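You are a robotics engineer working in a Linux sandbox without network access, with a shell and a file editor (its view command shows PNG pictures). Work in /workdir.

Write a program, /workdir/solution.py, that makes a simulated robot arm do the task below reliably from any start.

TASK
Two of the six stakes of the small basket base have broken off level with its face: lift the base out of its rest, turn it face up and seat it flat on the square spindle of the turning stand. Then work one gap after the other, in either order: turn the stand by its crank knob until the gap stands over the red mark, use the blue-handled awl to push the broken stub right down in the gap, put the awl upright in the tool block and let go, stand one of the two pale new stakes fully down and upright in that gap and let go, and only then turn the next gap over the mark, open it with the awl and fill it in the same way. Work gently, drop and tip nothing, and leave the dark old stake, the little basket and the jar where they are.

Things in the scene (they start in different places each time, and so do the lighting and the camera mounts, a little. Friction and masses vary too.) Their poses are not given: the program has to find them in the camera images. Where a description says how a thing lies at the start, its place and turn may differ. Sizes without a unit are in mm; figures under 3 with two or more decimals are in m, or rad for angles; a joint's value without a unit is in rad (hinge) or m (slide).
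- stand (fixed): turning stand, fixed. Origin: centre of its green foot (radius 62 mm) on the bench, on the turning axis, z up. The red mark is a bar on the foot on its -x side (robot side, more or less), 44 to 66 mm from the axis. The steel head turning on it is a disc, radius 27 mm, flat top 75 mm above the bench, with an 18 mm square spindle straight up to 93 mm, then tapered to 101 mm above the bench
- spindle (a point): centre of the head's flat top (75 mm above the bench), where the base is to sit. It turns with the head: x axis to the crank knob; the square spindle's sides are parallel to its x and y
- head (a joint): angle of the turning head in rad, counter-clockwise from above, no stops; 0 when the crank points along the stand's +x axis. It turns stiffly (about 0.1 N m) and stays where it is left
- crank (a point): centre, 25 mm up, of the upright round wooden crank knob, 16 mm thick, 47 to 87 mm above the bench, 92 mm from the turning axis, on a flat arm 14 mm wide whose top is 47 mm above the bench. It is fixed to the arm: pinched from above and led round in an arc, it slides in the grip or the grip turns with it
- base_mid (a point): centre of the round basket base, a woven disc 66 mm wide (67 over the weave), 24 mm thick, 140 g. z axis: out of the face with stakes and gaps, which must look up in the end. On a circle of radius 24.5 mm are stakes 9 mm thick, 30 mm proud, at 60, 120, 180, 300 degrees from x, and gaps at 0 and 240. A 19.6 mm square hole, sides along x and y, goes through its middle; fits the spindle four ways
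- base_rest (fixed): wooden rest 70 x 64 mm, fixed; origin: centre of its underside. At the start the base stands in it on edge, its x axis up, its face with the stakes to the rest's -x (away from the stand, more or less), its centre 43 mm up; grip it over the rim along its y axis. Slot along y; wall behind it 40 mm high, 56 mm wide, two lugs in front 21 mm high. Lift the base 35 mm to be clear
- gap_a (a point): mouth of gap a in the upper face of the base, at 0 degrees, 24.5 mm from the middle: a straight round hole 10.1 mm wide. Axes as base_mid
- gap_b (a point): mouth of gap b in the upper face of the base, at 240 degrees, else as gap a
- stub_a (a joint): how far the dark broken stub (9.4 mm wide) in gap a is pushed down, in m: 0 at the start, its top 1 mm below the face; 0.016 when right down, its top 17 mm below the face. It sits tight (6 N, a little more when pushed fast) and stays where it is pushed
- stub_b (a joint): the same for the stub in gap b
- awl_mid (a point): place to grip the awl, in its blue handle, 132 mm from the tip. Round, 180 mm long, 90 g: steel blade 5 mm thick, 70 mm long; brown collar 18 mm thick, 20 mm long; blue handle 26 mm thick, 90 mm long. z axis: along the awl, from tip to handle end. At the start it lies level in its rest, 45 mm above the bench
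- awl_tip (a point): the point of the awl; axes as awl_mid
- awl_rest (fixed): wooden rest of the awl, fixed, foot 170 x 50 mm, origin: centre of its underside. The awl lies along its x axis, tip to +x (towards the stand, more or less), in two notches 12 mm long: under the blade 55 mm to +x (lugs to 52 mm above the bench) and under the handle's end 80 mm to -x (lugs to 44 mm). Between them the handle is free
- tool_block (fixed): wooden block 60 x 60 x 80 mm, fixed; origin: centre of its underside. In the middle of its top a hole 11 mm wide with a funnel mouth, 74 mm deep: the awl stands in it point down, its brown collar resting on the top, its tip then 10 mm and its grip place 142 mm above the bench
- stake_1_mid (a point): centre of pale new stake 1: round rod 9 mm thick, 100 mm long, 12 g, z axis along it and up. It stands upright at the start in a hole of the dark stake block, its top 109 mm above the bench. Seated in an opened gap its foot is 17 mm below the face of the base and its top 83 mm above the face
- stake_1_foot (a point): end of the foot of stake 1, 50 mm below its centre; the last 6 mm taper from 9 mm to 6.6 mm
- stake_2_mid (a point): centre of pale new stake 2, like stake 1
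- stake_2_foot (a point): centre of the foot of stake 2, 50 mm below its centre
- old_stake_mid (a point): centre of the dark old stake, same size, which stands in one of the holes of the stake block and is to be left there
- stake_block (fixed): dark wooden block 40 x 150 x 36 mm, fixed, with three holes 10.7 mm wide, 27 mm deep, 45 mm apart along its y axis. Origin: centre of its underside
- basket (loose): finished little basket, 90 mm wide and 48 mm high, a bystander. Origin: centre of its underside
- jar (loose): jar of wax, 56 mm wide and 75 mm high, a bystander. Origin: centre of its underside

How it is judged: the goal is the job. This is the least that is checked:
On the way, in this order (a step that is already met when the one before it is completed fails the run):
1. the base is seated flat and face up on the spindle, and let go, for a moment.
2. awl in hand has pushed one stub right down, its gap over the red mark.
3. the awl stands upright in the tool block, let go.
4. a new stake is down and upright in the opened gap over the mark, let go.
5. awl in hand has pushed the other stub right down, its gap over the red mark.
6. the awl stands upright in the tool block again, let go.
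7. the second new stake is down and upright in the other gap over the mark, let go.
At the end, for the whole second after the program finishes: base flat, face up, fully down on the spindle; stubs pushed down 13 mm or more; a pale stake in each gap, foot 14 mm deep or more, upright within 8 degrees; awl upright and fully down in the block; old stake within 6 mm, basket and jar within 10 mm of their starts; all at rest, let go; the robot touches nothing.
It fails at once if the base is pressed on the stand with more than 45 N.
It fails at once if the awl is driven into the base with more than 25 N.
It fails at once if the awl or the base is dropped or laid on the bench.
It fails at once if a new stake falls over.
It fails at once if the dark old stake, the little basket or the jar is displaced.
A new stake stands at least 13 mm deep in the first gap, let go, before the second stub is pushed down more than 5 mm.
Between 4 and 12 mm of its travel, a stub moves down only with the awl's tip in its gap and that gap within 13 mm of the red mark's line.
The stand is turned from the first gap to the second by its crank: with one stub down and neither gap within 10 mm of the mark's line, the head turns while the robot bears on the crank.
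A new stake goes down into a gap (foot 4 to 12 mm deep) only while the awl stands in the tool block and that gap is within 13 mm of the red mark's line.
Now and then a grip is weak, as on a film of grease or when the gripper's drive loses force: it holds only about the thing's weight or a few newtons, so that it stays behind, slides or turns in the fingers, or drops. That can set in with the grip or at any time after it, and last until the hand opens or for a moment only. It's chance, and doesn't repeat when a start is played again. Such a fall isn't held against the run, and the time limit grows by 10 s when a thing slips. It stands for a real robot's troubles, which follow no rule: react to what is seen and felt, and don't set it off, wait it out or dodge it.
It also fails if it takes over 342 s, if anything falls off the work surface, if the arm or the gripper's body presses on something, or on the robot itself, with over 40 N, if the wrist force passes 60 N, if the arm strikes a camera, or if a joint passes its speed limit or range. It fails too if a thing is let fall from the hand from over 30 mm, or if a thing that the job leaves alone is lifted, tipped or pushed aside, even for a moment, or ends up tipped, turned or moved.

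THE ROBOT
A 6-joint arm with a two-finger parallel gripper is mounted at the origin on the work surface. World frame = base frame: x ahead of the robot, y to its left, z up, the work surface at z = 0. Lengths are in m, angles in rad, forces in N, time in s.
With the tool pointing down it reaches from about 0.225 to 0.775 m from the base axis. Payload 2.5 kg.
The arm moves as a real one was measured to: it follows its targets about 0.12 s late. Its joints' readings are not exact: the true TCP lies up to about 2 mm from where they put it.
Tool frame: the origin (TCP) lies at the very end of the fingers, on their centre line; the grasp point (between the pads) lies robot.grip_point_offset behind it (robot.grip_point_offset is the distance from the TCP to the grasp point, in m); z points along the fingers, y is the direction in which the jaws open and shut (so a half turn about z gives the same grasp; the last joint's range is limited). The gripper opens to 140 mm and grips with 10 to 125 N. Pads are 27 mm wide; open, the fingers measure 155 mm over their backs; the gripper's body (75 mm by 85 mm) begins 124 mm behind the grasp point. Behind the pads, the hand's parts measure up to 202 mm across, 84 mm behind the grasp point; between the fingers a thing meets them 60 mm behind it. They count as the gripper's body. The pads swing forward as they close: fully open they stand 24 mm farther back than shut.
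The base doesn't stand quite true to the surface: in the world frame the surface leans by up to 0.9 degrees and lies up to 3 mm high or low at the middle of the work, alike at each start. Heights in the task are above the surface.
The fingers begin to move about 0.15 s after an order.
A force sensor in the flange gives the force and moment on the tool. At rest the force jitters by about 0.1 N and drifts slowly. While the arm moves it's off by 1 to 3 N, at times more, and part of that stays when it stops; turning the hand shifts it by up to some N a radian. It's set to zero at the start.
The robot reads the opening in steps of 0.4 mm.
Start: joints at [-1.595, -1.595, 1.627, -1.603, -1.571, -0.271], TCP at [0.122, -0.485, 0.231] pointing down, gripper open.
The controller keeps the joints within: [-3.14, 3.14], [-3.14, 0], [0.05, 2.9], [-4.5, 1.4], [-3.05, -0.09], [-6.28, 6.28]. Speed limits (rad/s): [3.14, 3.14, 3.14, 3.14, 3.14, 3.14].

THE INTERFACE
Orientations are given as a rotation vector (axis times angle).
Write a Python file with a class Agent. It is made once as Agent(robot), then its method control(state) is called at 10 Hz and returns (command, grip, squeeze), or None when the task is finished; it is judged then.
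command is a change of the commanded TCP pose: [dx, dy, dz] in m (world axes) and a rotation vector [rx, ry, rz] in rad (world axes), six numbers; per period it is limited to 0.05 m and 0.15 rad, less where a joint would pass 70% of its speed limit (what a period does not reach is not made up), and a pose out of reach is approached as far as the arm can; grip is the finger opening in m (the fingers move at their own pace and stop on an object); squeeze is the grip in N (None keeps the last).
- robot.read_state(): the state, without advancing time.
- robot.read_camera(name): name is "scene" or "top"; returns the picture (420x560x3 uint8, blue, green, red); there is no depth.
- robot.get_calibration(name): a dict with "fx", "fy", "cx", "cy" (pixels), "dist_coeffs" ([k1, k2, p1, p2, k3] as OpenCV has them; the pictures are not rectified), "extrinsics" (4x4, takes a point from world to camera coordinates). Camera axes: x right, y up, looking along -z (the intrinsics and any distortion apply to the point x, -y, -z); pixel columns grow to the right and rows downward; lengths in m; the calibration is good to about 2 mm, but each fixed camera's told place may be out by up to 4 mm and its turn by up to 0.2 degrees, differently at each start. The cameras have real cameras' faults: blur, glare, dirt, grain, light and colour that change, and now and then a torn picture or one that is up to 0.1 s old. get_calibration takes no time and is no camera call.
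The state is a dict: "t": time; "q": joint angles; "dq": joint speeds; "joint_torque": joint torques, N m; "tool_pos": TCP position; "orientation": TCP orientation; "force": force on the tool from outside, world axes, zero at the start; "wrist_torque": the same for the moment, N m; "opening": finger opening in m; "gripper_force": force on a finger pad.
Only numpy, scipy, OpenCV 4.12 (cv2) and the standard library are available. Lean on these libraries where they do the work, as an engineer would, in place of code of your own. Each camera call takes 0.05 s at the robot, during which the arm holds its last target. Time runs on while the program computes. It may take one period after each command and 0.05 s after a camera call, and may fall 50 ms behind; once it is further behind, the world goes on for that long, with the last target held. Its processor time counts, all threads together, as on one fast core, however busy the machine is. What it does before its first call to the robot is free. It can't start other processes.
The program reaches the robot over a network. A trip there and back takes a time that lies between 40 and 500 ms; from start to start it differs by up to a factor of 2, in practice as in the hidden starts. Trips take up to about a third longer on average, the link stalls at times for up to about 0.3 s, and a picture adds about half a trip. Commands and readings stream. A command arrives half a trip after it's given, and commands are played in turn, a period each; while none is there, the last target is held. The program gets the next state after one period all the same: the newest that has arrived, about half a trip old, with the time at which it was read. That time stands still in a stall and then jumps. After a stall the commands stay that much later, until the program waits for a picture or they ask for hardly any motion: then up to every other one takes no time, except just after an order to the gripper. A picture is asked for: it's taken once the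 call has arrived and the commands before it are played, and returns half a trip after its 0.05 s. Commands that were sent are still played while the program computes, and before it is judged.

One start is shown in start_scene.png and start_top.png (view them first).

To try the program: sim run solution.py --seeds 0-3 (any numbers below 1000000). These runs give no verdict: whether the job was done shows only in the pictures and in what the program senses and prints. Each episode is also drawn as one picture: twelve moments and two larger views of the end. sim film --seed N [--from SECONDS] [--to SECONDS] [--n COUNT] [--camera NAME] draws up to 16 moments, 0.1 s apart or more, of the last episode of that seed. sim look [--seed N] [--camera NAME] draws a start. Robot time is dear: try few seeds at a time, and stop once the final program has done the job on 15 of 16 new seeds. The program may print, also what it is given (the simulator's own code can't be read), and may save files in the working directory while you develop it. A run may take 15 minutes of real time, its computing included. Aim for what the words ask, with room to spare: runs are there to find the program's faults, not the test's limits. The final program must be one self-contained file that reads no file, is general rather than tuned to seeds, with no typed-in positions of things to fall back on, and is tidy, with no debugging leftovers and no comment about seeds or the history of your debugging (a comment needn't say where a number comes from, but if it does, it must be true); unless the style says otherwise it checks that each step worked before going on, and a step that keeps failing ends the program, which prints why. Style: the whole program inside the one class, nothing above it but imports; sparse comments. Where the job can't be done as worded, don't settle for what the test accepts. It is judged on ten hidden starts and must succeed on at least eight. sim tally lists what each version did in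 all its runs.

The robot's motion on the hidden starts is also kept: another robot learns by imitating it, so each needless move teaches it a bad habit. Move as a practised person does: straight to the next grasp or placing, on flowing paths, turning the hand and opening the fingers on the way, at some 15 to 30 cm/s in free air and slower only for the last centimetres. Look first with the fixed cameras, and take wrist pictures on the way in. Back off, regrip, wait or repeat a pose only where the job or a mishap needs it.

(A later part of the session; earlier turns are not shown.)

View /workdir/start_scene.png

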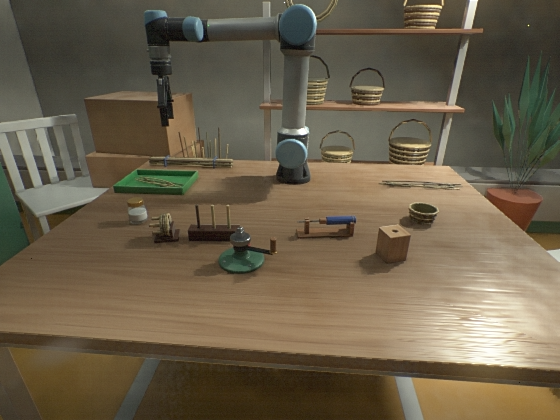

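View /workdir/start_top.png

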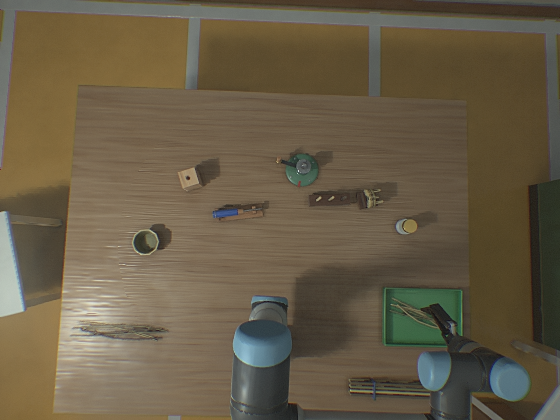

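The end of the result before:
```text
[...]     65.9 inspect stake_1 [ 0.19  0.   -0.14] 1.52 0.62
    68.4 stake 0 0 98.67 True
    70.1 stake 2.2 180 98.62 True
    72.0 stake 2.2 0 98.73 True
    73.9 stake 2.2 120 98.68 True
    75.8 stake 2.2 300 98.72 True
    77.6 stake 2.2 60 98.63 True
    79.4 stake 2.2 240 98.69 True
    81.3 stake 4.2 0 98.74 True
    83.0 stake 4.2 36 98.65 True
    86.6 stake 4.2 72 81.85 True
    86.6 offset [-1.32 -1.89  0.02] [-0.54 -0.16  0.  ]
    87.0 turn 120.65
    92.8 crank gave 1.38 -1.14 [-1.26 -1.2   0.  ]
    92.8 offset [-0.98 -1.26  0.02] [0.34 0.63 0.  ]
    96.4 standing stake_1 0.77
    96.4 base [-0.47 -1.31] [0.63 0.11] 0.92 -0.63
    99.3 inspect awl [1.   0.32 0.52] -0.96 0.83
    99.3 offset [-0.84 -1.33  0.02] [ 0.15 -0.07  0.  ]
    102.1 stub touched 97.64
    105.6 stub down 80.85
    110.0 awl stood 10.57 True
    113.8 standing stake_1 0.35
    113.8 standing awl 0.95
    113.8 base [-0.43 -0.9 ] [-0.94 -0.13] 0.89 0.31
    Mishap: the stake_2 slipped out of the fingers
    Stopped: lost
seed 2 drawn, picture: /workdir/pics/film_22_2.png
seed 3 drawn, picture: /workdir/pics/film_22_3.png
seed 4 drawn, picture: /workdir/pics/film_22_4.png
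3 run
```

```bash
cd /workdir; cat > dev/snap.py <<'E'
import pickle,sys,numpy as np,cv2
sys.path.insert(0,'.');sys.path.insert(0,'dev')
from solution import Agent
from off import Fake
t=[]
for r in sys.argv[1:]:
    d=pickle.load(open('runs/r_%s.pkl'%r,'rb')); a=Agent(Fake(d))
    for i,p,v in d['snaps'][1:]:
        if not (v['held'] or '').startswith('stake'): continue
        u=a.project(v['cams']['scene'],v['goal'][:3]).round()
        c=cv2.getRectSubPix(p['scene'],(36,70),(u[0],u[1]+20)); c=np.uint8(np.clip(c*(120/c.mean()),0,255)); c=cv2.resize(c,None,fx=8,fy=8,interpolation=cv2.INTER_NEAREST)
        for _,vv in a.put(a.hand(v['goal'])@v['in_hand'],a.parts('stake_1'))[:1]:
            q=(a.project(v['cams']['scene'],vv[:12].mean(0))-(u[0]-17.5,u[1]+20-34.5)+.5)*8; cv2.circle(c,np.int32(q),3,(0,0,255),-1)
        cv2.putText(c,'%s %.1f'%(r,v['state']['t']),(2,550),0,.6,(0,255,255)); t.append(c)
while len(t)%7: t.append(0*c)
cv2.imwrite('pics/a.png',np.vstack([np.hstack(t[i:i+7]) for i in range(0,len(t),7)]))
E
python3 dev/snap.py 86132 217 84764;  python3 dev/lg.py 84764 113.8-117; python3 dev/lg.py 217 12.3-14.5; sim film --seed 4 --from 114 --to 117.5 --n 12
```

View /workdir/pics/a.png

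```text

113.8 [ 628.1 -315.6   98. ] [ 628.1 -315.6  118.5] F [5.1 2.4 0.3] T [  6. -14.   5.] 29.1 0.0
114.7 [ 628.1 -315.6   98. ] [ 628.1 -315.6   98. ] F [4.4 3.1 0.1] T [  7. -14.   6.] 8.2 0.3
114.8 [ 628.1 -315.6  100.9] [ 628.1 -315.7   98. ] F [4.2 2.8 0.1] T [  7. -14.   5.] 8.2 0.3
114.9 [ 628.1 -315.6  109.5] [ 628.1 -315.7   98. ] F [4.2 2.9 0.1] T [  7. -14.   6.] 8.2 0.3
115.0 [ 628.1 -315.6  121.3] [ 628.1 -315.6   98.3] F [4.1 3.4 0.1] T [  8. -13.   6.] 8.2 0.3
115.1 [ 628.1 -315.6  133. ] [ 628.  -315.6  100.7] F [ 4.1  3.5 -1.2] T [  8. -12.   6.] 8.2 0.3
115.2 [ 628.  -314.6  147.1] [ 628.  -315.6  107.5] F [ 5.5  3.  -0.7] T [  8. -15.   6.] 8.2 0.2
115.3 [ 627.2 -308.5  165.9] [ 628.1 -315.6  117.9] F [4.9 3.1 0. ] T [  9. -13.   6.] 8.2 0.2
115.4 [ 625.5 -295.2  187.5] [ 628.1 -315.6  128.6] F [ 4.8  2.8 -0. ] T [  4. -13.   5.] 7.8 0.2
115.5 [ 624.5 -287.2  200.5] [ 628.  -314.4  143.3] F [ 4.   1.9 -0.8] T [ -2. -13.   6.] 0.0 0.0
115.6 [ 624.1 -283.9  205.9] [ 627.3 -309.5  160.5] F [ 4.3  1.6 -0.9] T [ -8. -15.   6.] 0.0 0.0
115.7 [ 624.1 -283.9  205.9] [ 626.3 -299.8  179.7] F [4.5 2.5 0.8] T [  9. -14.   5.] 0.0 0.0
115.8 [ 624.1 -283.9  205.9] [ 625.3 -291.4  193.9] F [4.4 2.9 0.7] T [ 15. -12.   5.] 0.0 0.0
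115.9 [ 624.1 -283.9  205.9] [ 624.6 -286.5  202.1] F [4.8 3.3 0.4] T [ 16. -11.   6.] 0.0 0.0
116.0 [ 624.1 -283.9  208.6] [ 624.3 -284.5  205.2] F [4.9 3.3 0.2] T [ 11. -13.   6.] 0.0 0.0
116.6 [ 623.8 -283.8  216.7] [ 624.  -283.9  205.9] F [ 4.7  2.9 -0.4] T [  6. -14.   6.] 0.0 0.0
116.7 [ 615.5 -281.6  226.5] [ 624.  -283.8  206. ] F [ 4.7  2.6 -0.6] T [  7. -13.   6.] 0.0 0.0
116.8 [ 598.6 -277.3  233.4] [ 623.9 -283.8  208.4] F [ 4.6  3.3 -1.7] T [  8. -13.   6.] 0.0 0.0
116.9 [ 575.8 -271.4  239.1] [ 623.  -283.6  214.6] F [ 6.1  2.7 -1.1] T [  3. -27.   5.] 0.0 0.0
117.0 [ 549.7 -264.6  243.7] [ 617.4 -282.2  222.5] F [5.5 3.3 0.3] T [  3. -32.   6.] 0.0 0.0

12.3 [500.9  69.6 101.2] [500.8  69.6 104.2] F [ 0.2 -1.2 -2.6] T [154.  14.   0.] 64.9 25.6
12.5 [500.9  69.6 100.4] [500.8  69.5 103.3] F [-0.  -1.5 -2.7] T [153.  14.  -0.] 64.9 25.6
12.5 [500.9  69.6  99.6] [500.8  69.5 102.7] F [-0.1 -0.9 -2.6] T [153.  14.  -0.] 64.9 25.6
12.7 [500.9  69.6  98.8] [500.8  69.5 101.8] F [ 0.1 -1.4 -2.9] T [152.  14.  -0.] 64.9 25.6
12.8 [500.9  69.6  98. ] [500.8  69.5 101. ] F [-0.  -1.8 -2.7] T [150.  13.   0.] 64.9 25.6
12.8 [500.9  69.6  95.5] [500.8  69.5 100.3] F [-0.3 -1.1 -2.3] T [148.  14.  -1.] 64.9 25.6
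13.0 [500.9  69.6  93. ] [500.8  69.5  99.3] F [ 0.2 -1.4 -2.7] T [147.  13.  -0.] 64.9 25.5
13.1 [500.9  69.6  90.5] [500.8  69.5  98.6] F [ 0.  -1.3 -2.8] T [147.  14.  -0.] 64.9 25.5
13.2 [500.9  69.6  88. ] [500.8  69.5  97.1] F [-0.1 -1.5 -2.6] T [141.  13.  -0.] 64.9 25.5
13.2 [500.9  69.6  87.1] [500.8  69.5  95.1] F [-0.1 -2.2 -2.5] T [137.  13.  -1.] 64.9 25.6
13.3 [500.9  69.6  86.8] [500.8  69.5  92.7] F [ 0.1 -2.3 -2.2] T [129.  12.   0.] 64.9 25.6
13.4 [500.9  69.6  86.4] [500.8  69.5  90.4] F [ 0.3 -2.2 -2.3] T [125.  12.   0.] 64.9 25.6
13.6 [500.9  69.6  86.1] [500.8  69.5  88.2] F [ 0.1 -0.4 -1.8] T [149.  14.   2.] 64.9 25.6
13.7 [500.9  69.6  87.4] [500.9  69.5  87.4] F [-0.1  0.3  1.7] T [ 80.  36. -16.] 64.9 26.0
13.8 [500.9  69.6  87.4] [501.   69.5  87. ] F [-0.8 -0.   2.3] T [ 82.  33. -14.] 64.9 26.2
13.8 [500.9  69.6  87.4] [501.   69.5  86.6] F [-0.6 -0.1  2.2] T [ 83.  30. -12.] 64.9 26.3
13.9 [500.9  69.6  87.4] [500.9  69.5  86.7] F [ 0.2 -0.2 -1.7] T [150.  13.   4.] 64.9 26.1
14.1 [500.7  71.6  89.5] [500.9  69.5  87.2] F [-0.5 -0.1 -0.4] T [132.  13.   1.] 83.2 0.0
14.2 [500.2  77.4  95.5] [500.9  69.6  87.4] F [-0.1  0.  -0.8] T [133.  13.   0.] 86.2 0.0
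14.2 [499.5  85.5 103.8] [500.9  69.5  87.4] F [ 0.   0.1 -0.9] T [133.  12.   0.] 86.2 0.0
14.4 [498.8  93.5 112.2] [500.8  70.3  88.2] F [ 0.1 -0.6 -1.2] T [133.  12.   2.] 86.2 0.0
14.4 [498.1 101.6 120.5] [500.5  72.7  90.6] F [-0.  -0.9 -1.9] T [135.  13.  -0.] 86.2 0.0
picture: /workdir/pics/part_0_4.png
```

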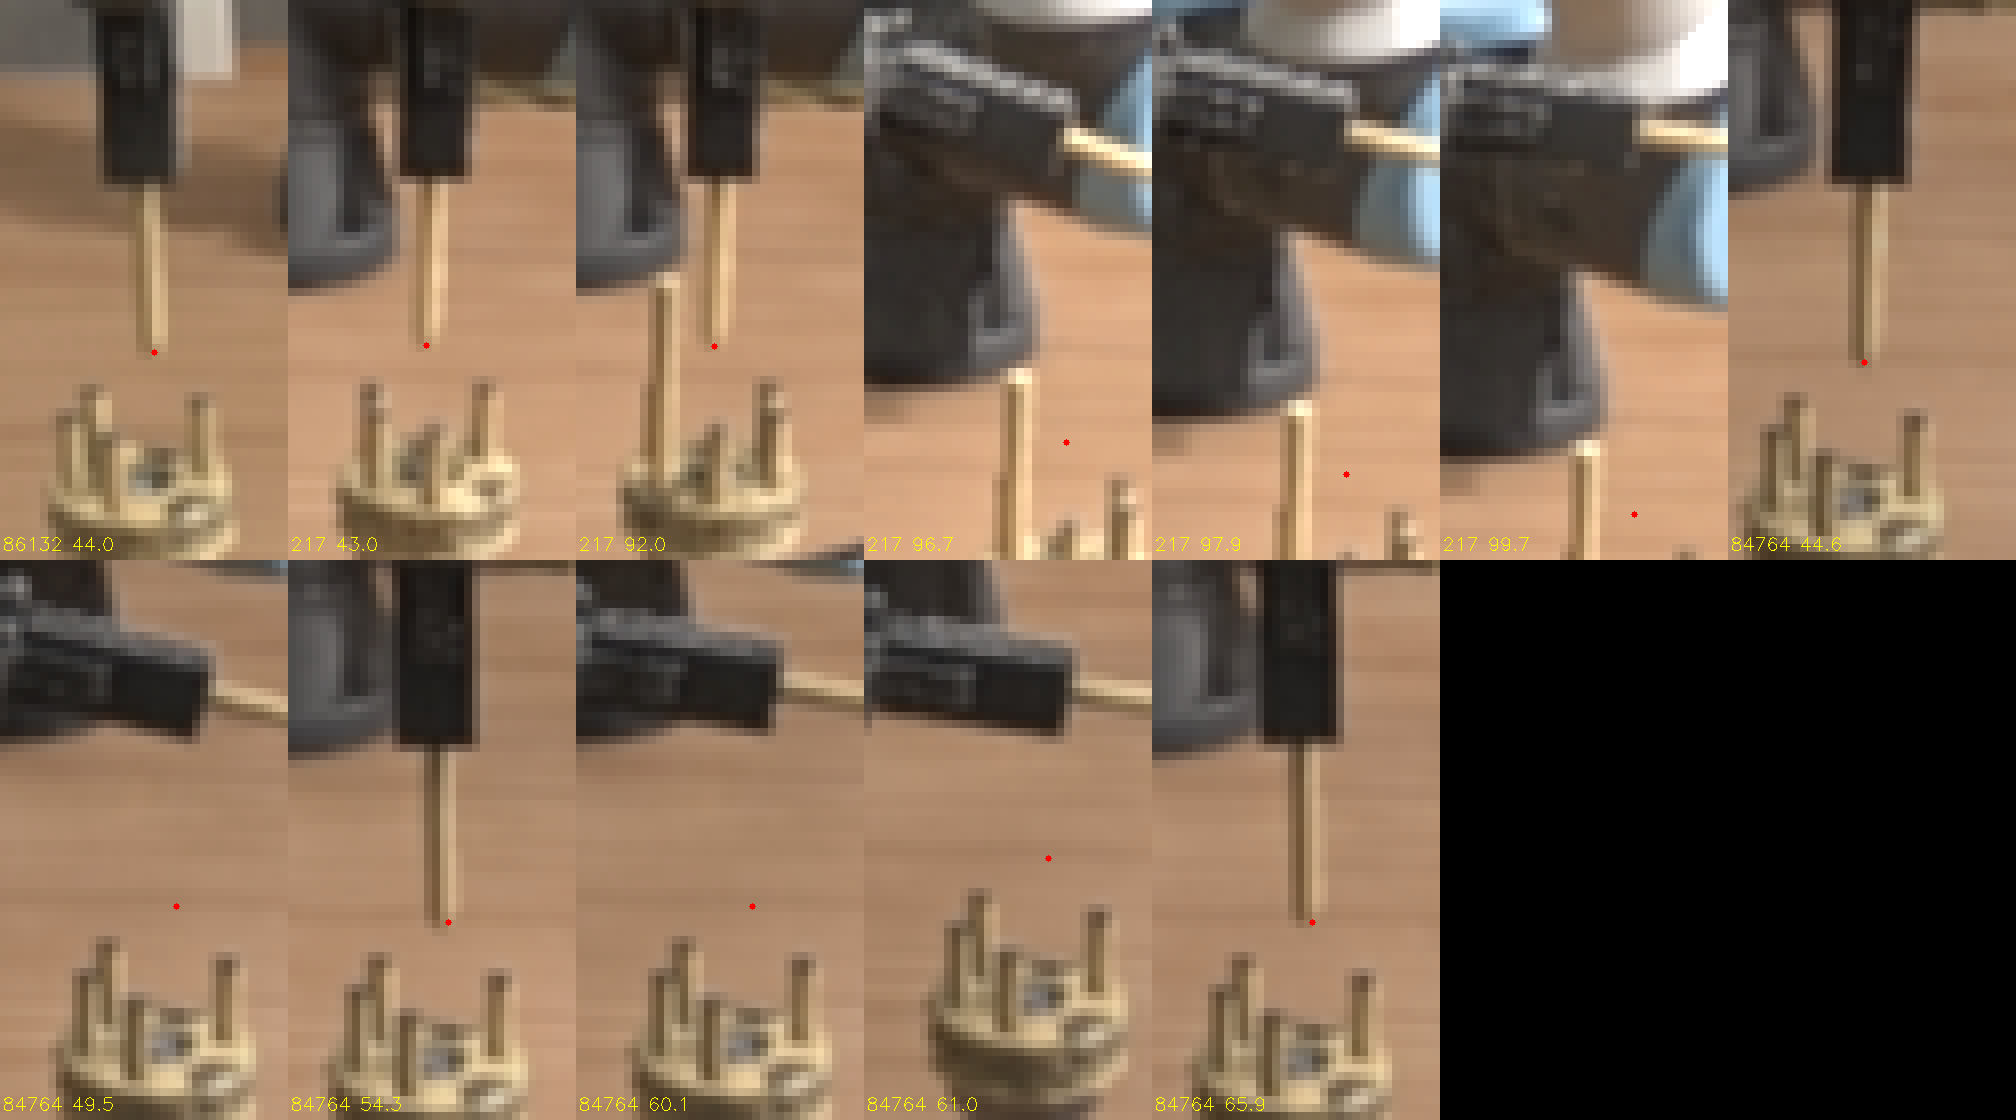

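```bash
cd /workdir; cat > dev/col.py <<'E'
import pickle,sys,numpy as np,cv2
sys.path.insert(0,'.');sys.path.insert(0,'dev')
from solution import Agent
from off import Fake
np.set_printoptions(precision=3,suppress=True,linewidth=220)
for r in (81880,86132,217,84764):
    d=pickle.load(open('runs/r_%s.pkl'%r,'rb')); a=Agent(Fake(d))
    for i,p,v in d['snaps'][1:]:
        if v['held']=='stake_1':
            u=a.project(v['cams']['scene'],v['goal'][:3]-[0,0,55]).round().astype(int)
            c=np.float32(p['scene'][u[1]-6:u[1]+7,u[0]-5:u[0]+6]).mean(0); b=np.median(p['scene'][150:260,150:410].reshape(-1,3),0)
            print(r,b,'\n',(c.mean(1)/b.mean()),'\n',np.log(c[:,0]/c[:,2]*b[2]/b[0]),'\n',np.log(c[:,1]/c[:,2]*b[2]/b[1])); break
E
python3 dev/col.py
```

```text
81880 [ 93. 120. 147.] 
 [0.927 0.904 0.918 1.373 1.593 1.56  0.943 0.895 0.906 0.897 0.875] 
 [-0.011 -0.046 -0.107  0.014  0.027  0.056 -0.093 -0.032  0.004  0.009  0.007] 
 [-0.017 -0.02  -0.015  0.048  0.065  0.064 -0.009 -0.018 -0.011 -0.007 -0.009]
86132 [ 93. 123. 156.] 
 [0.946 0.949 0.949 0.825 0.776 1.327 1.309 0.931 0.928 0.942 0.937] 
 [-0.014 -0.005  0.002 -0.084 -0.146  0.11   0.099 -0.039 -0.013 -0.002 -0.005] 
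 [-0.011 -0.007  0.007  0.002  0.006  0.09   0.076 -0.    -0.01  -0.009 -0.007]
217 [104. 136. 174.] 
 [0.832 0.963 1.001 0.893 0.751 1.15  1.452 1.001 0.979 0.999 0.998] 
 [ 0.128  0.096  0.053 -0.025 -0.193  0.021  0.134 -0.012 -0.009  0.009  0.01 ] 
 [ 0.047  0.033  0.019  0.    -0.029  0.057  0.086  0.004 -0.009 -0.007 -0.005]
84764 [110. 141. 178.] 
 [1.092 1.091 1.096 1.105 0.684 0.702 1.221 1.426 1.088 1.073 1.083] 
 [-0.009 -0.011 -0.     0.048 -0.162 -0.204  0.046  0.116 -0.003 -0.012 -0.004] 
 [-0.006 -0.007 -0.001  0.024 -0.037 -0.017  0.069  0.085  0.013 -0.003 -0.004]
```

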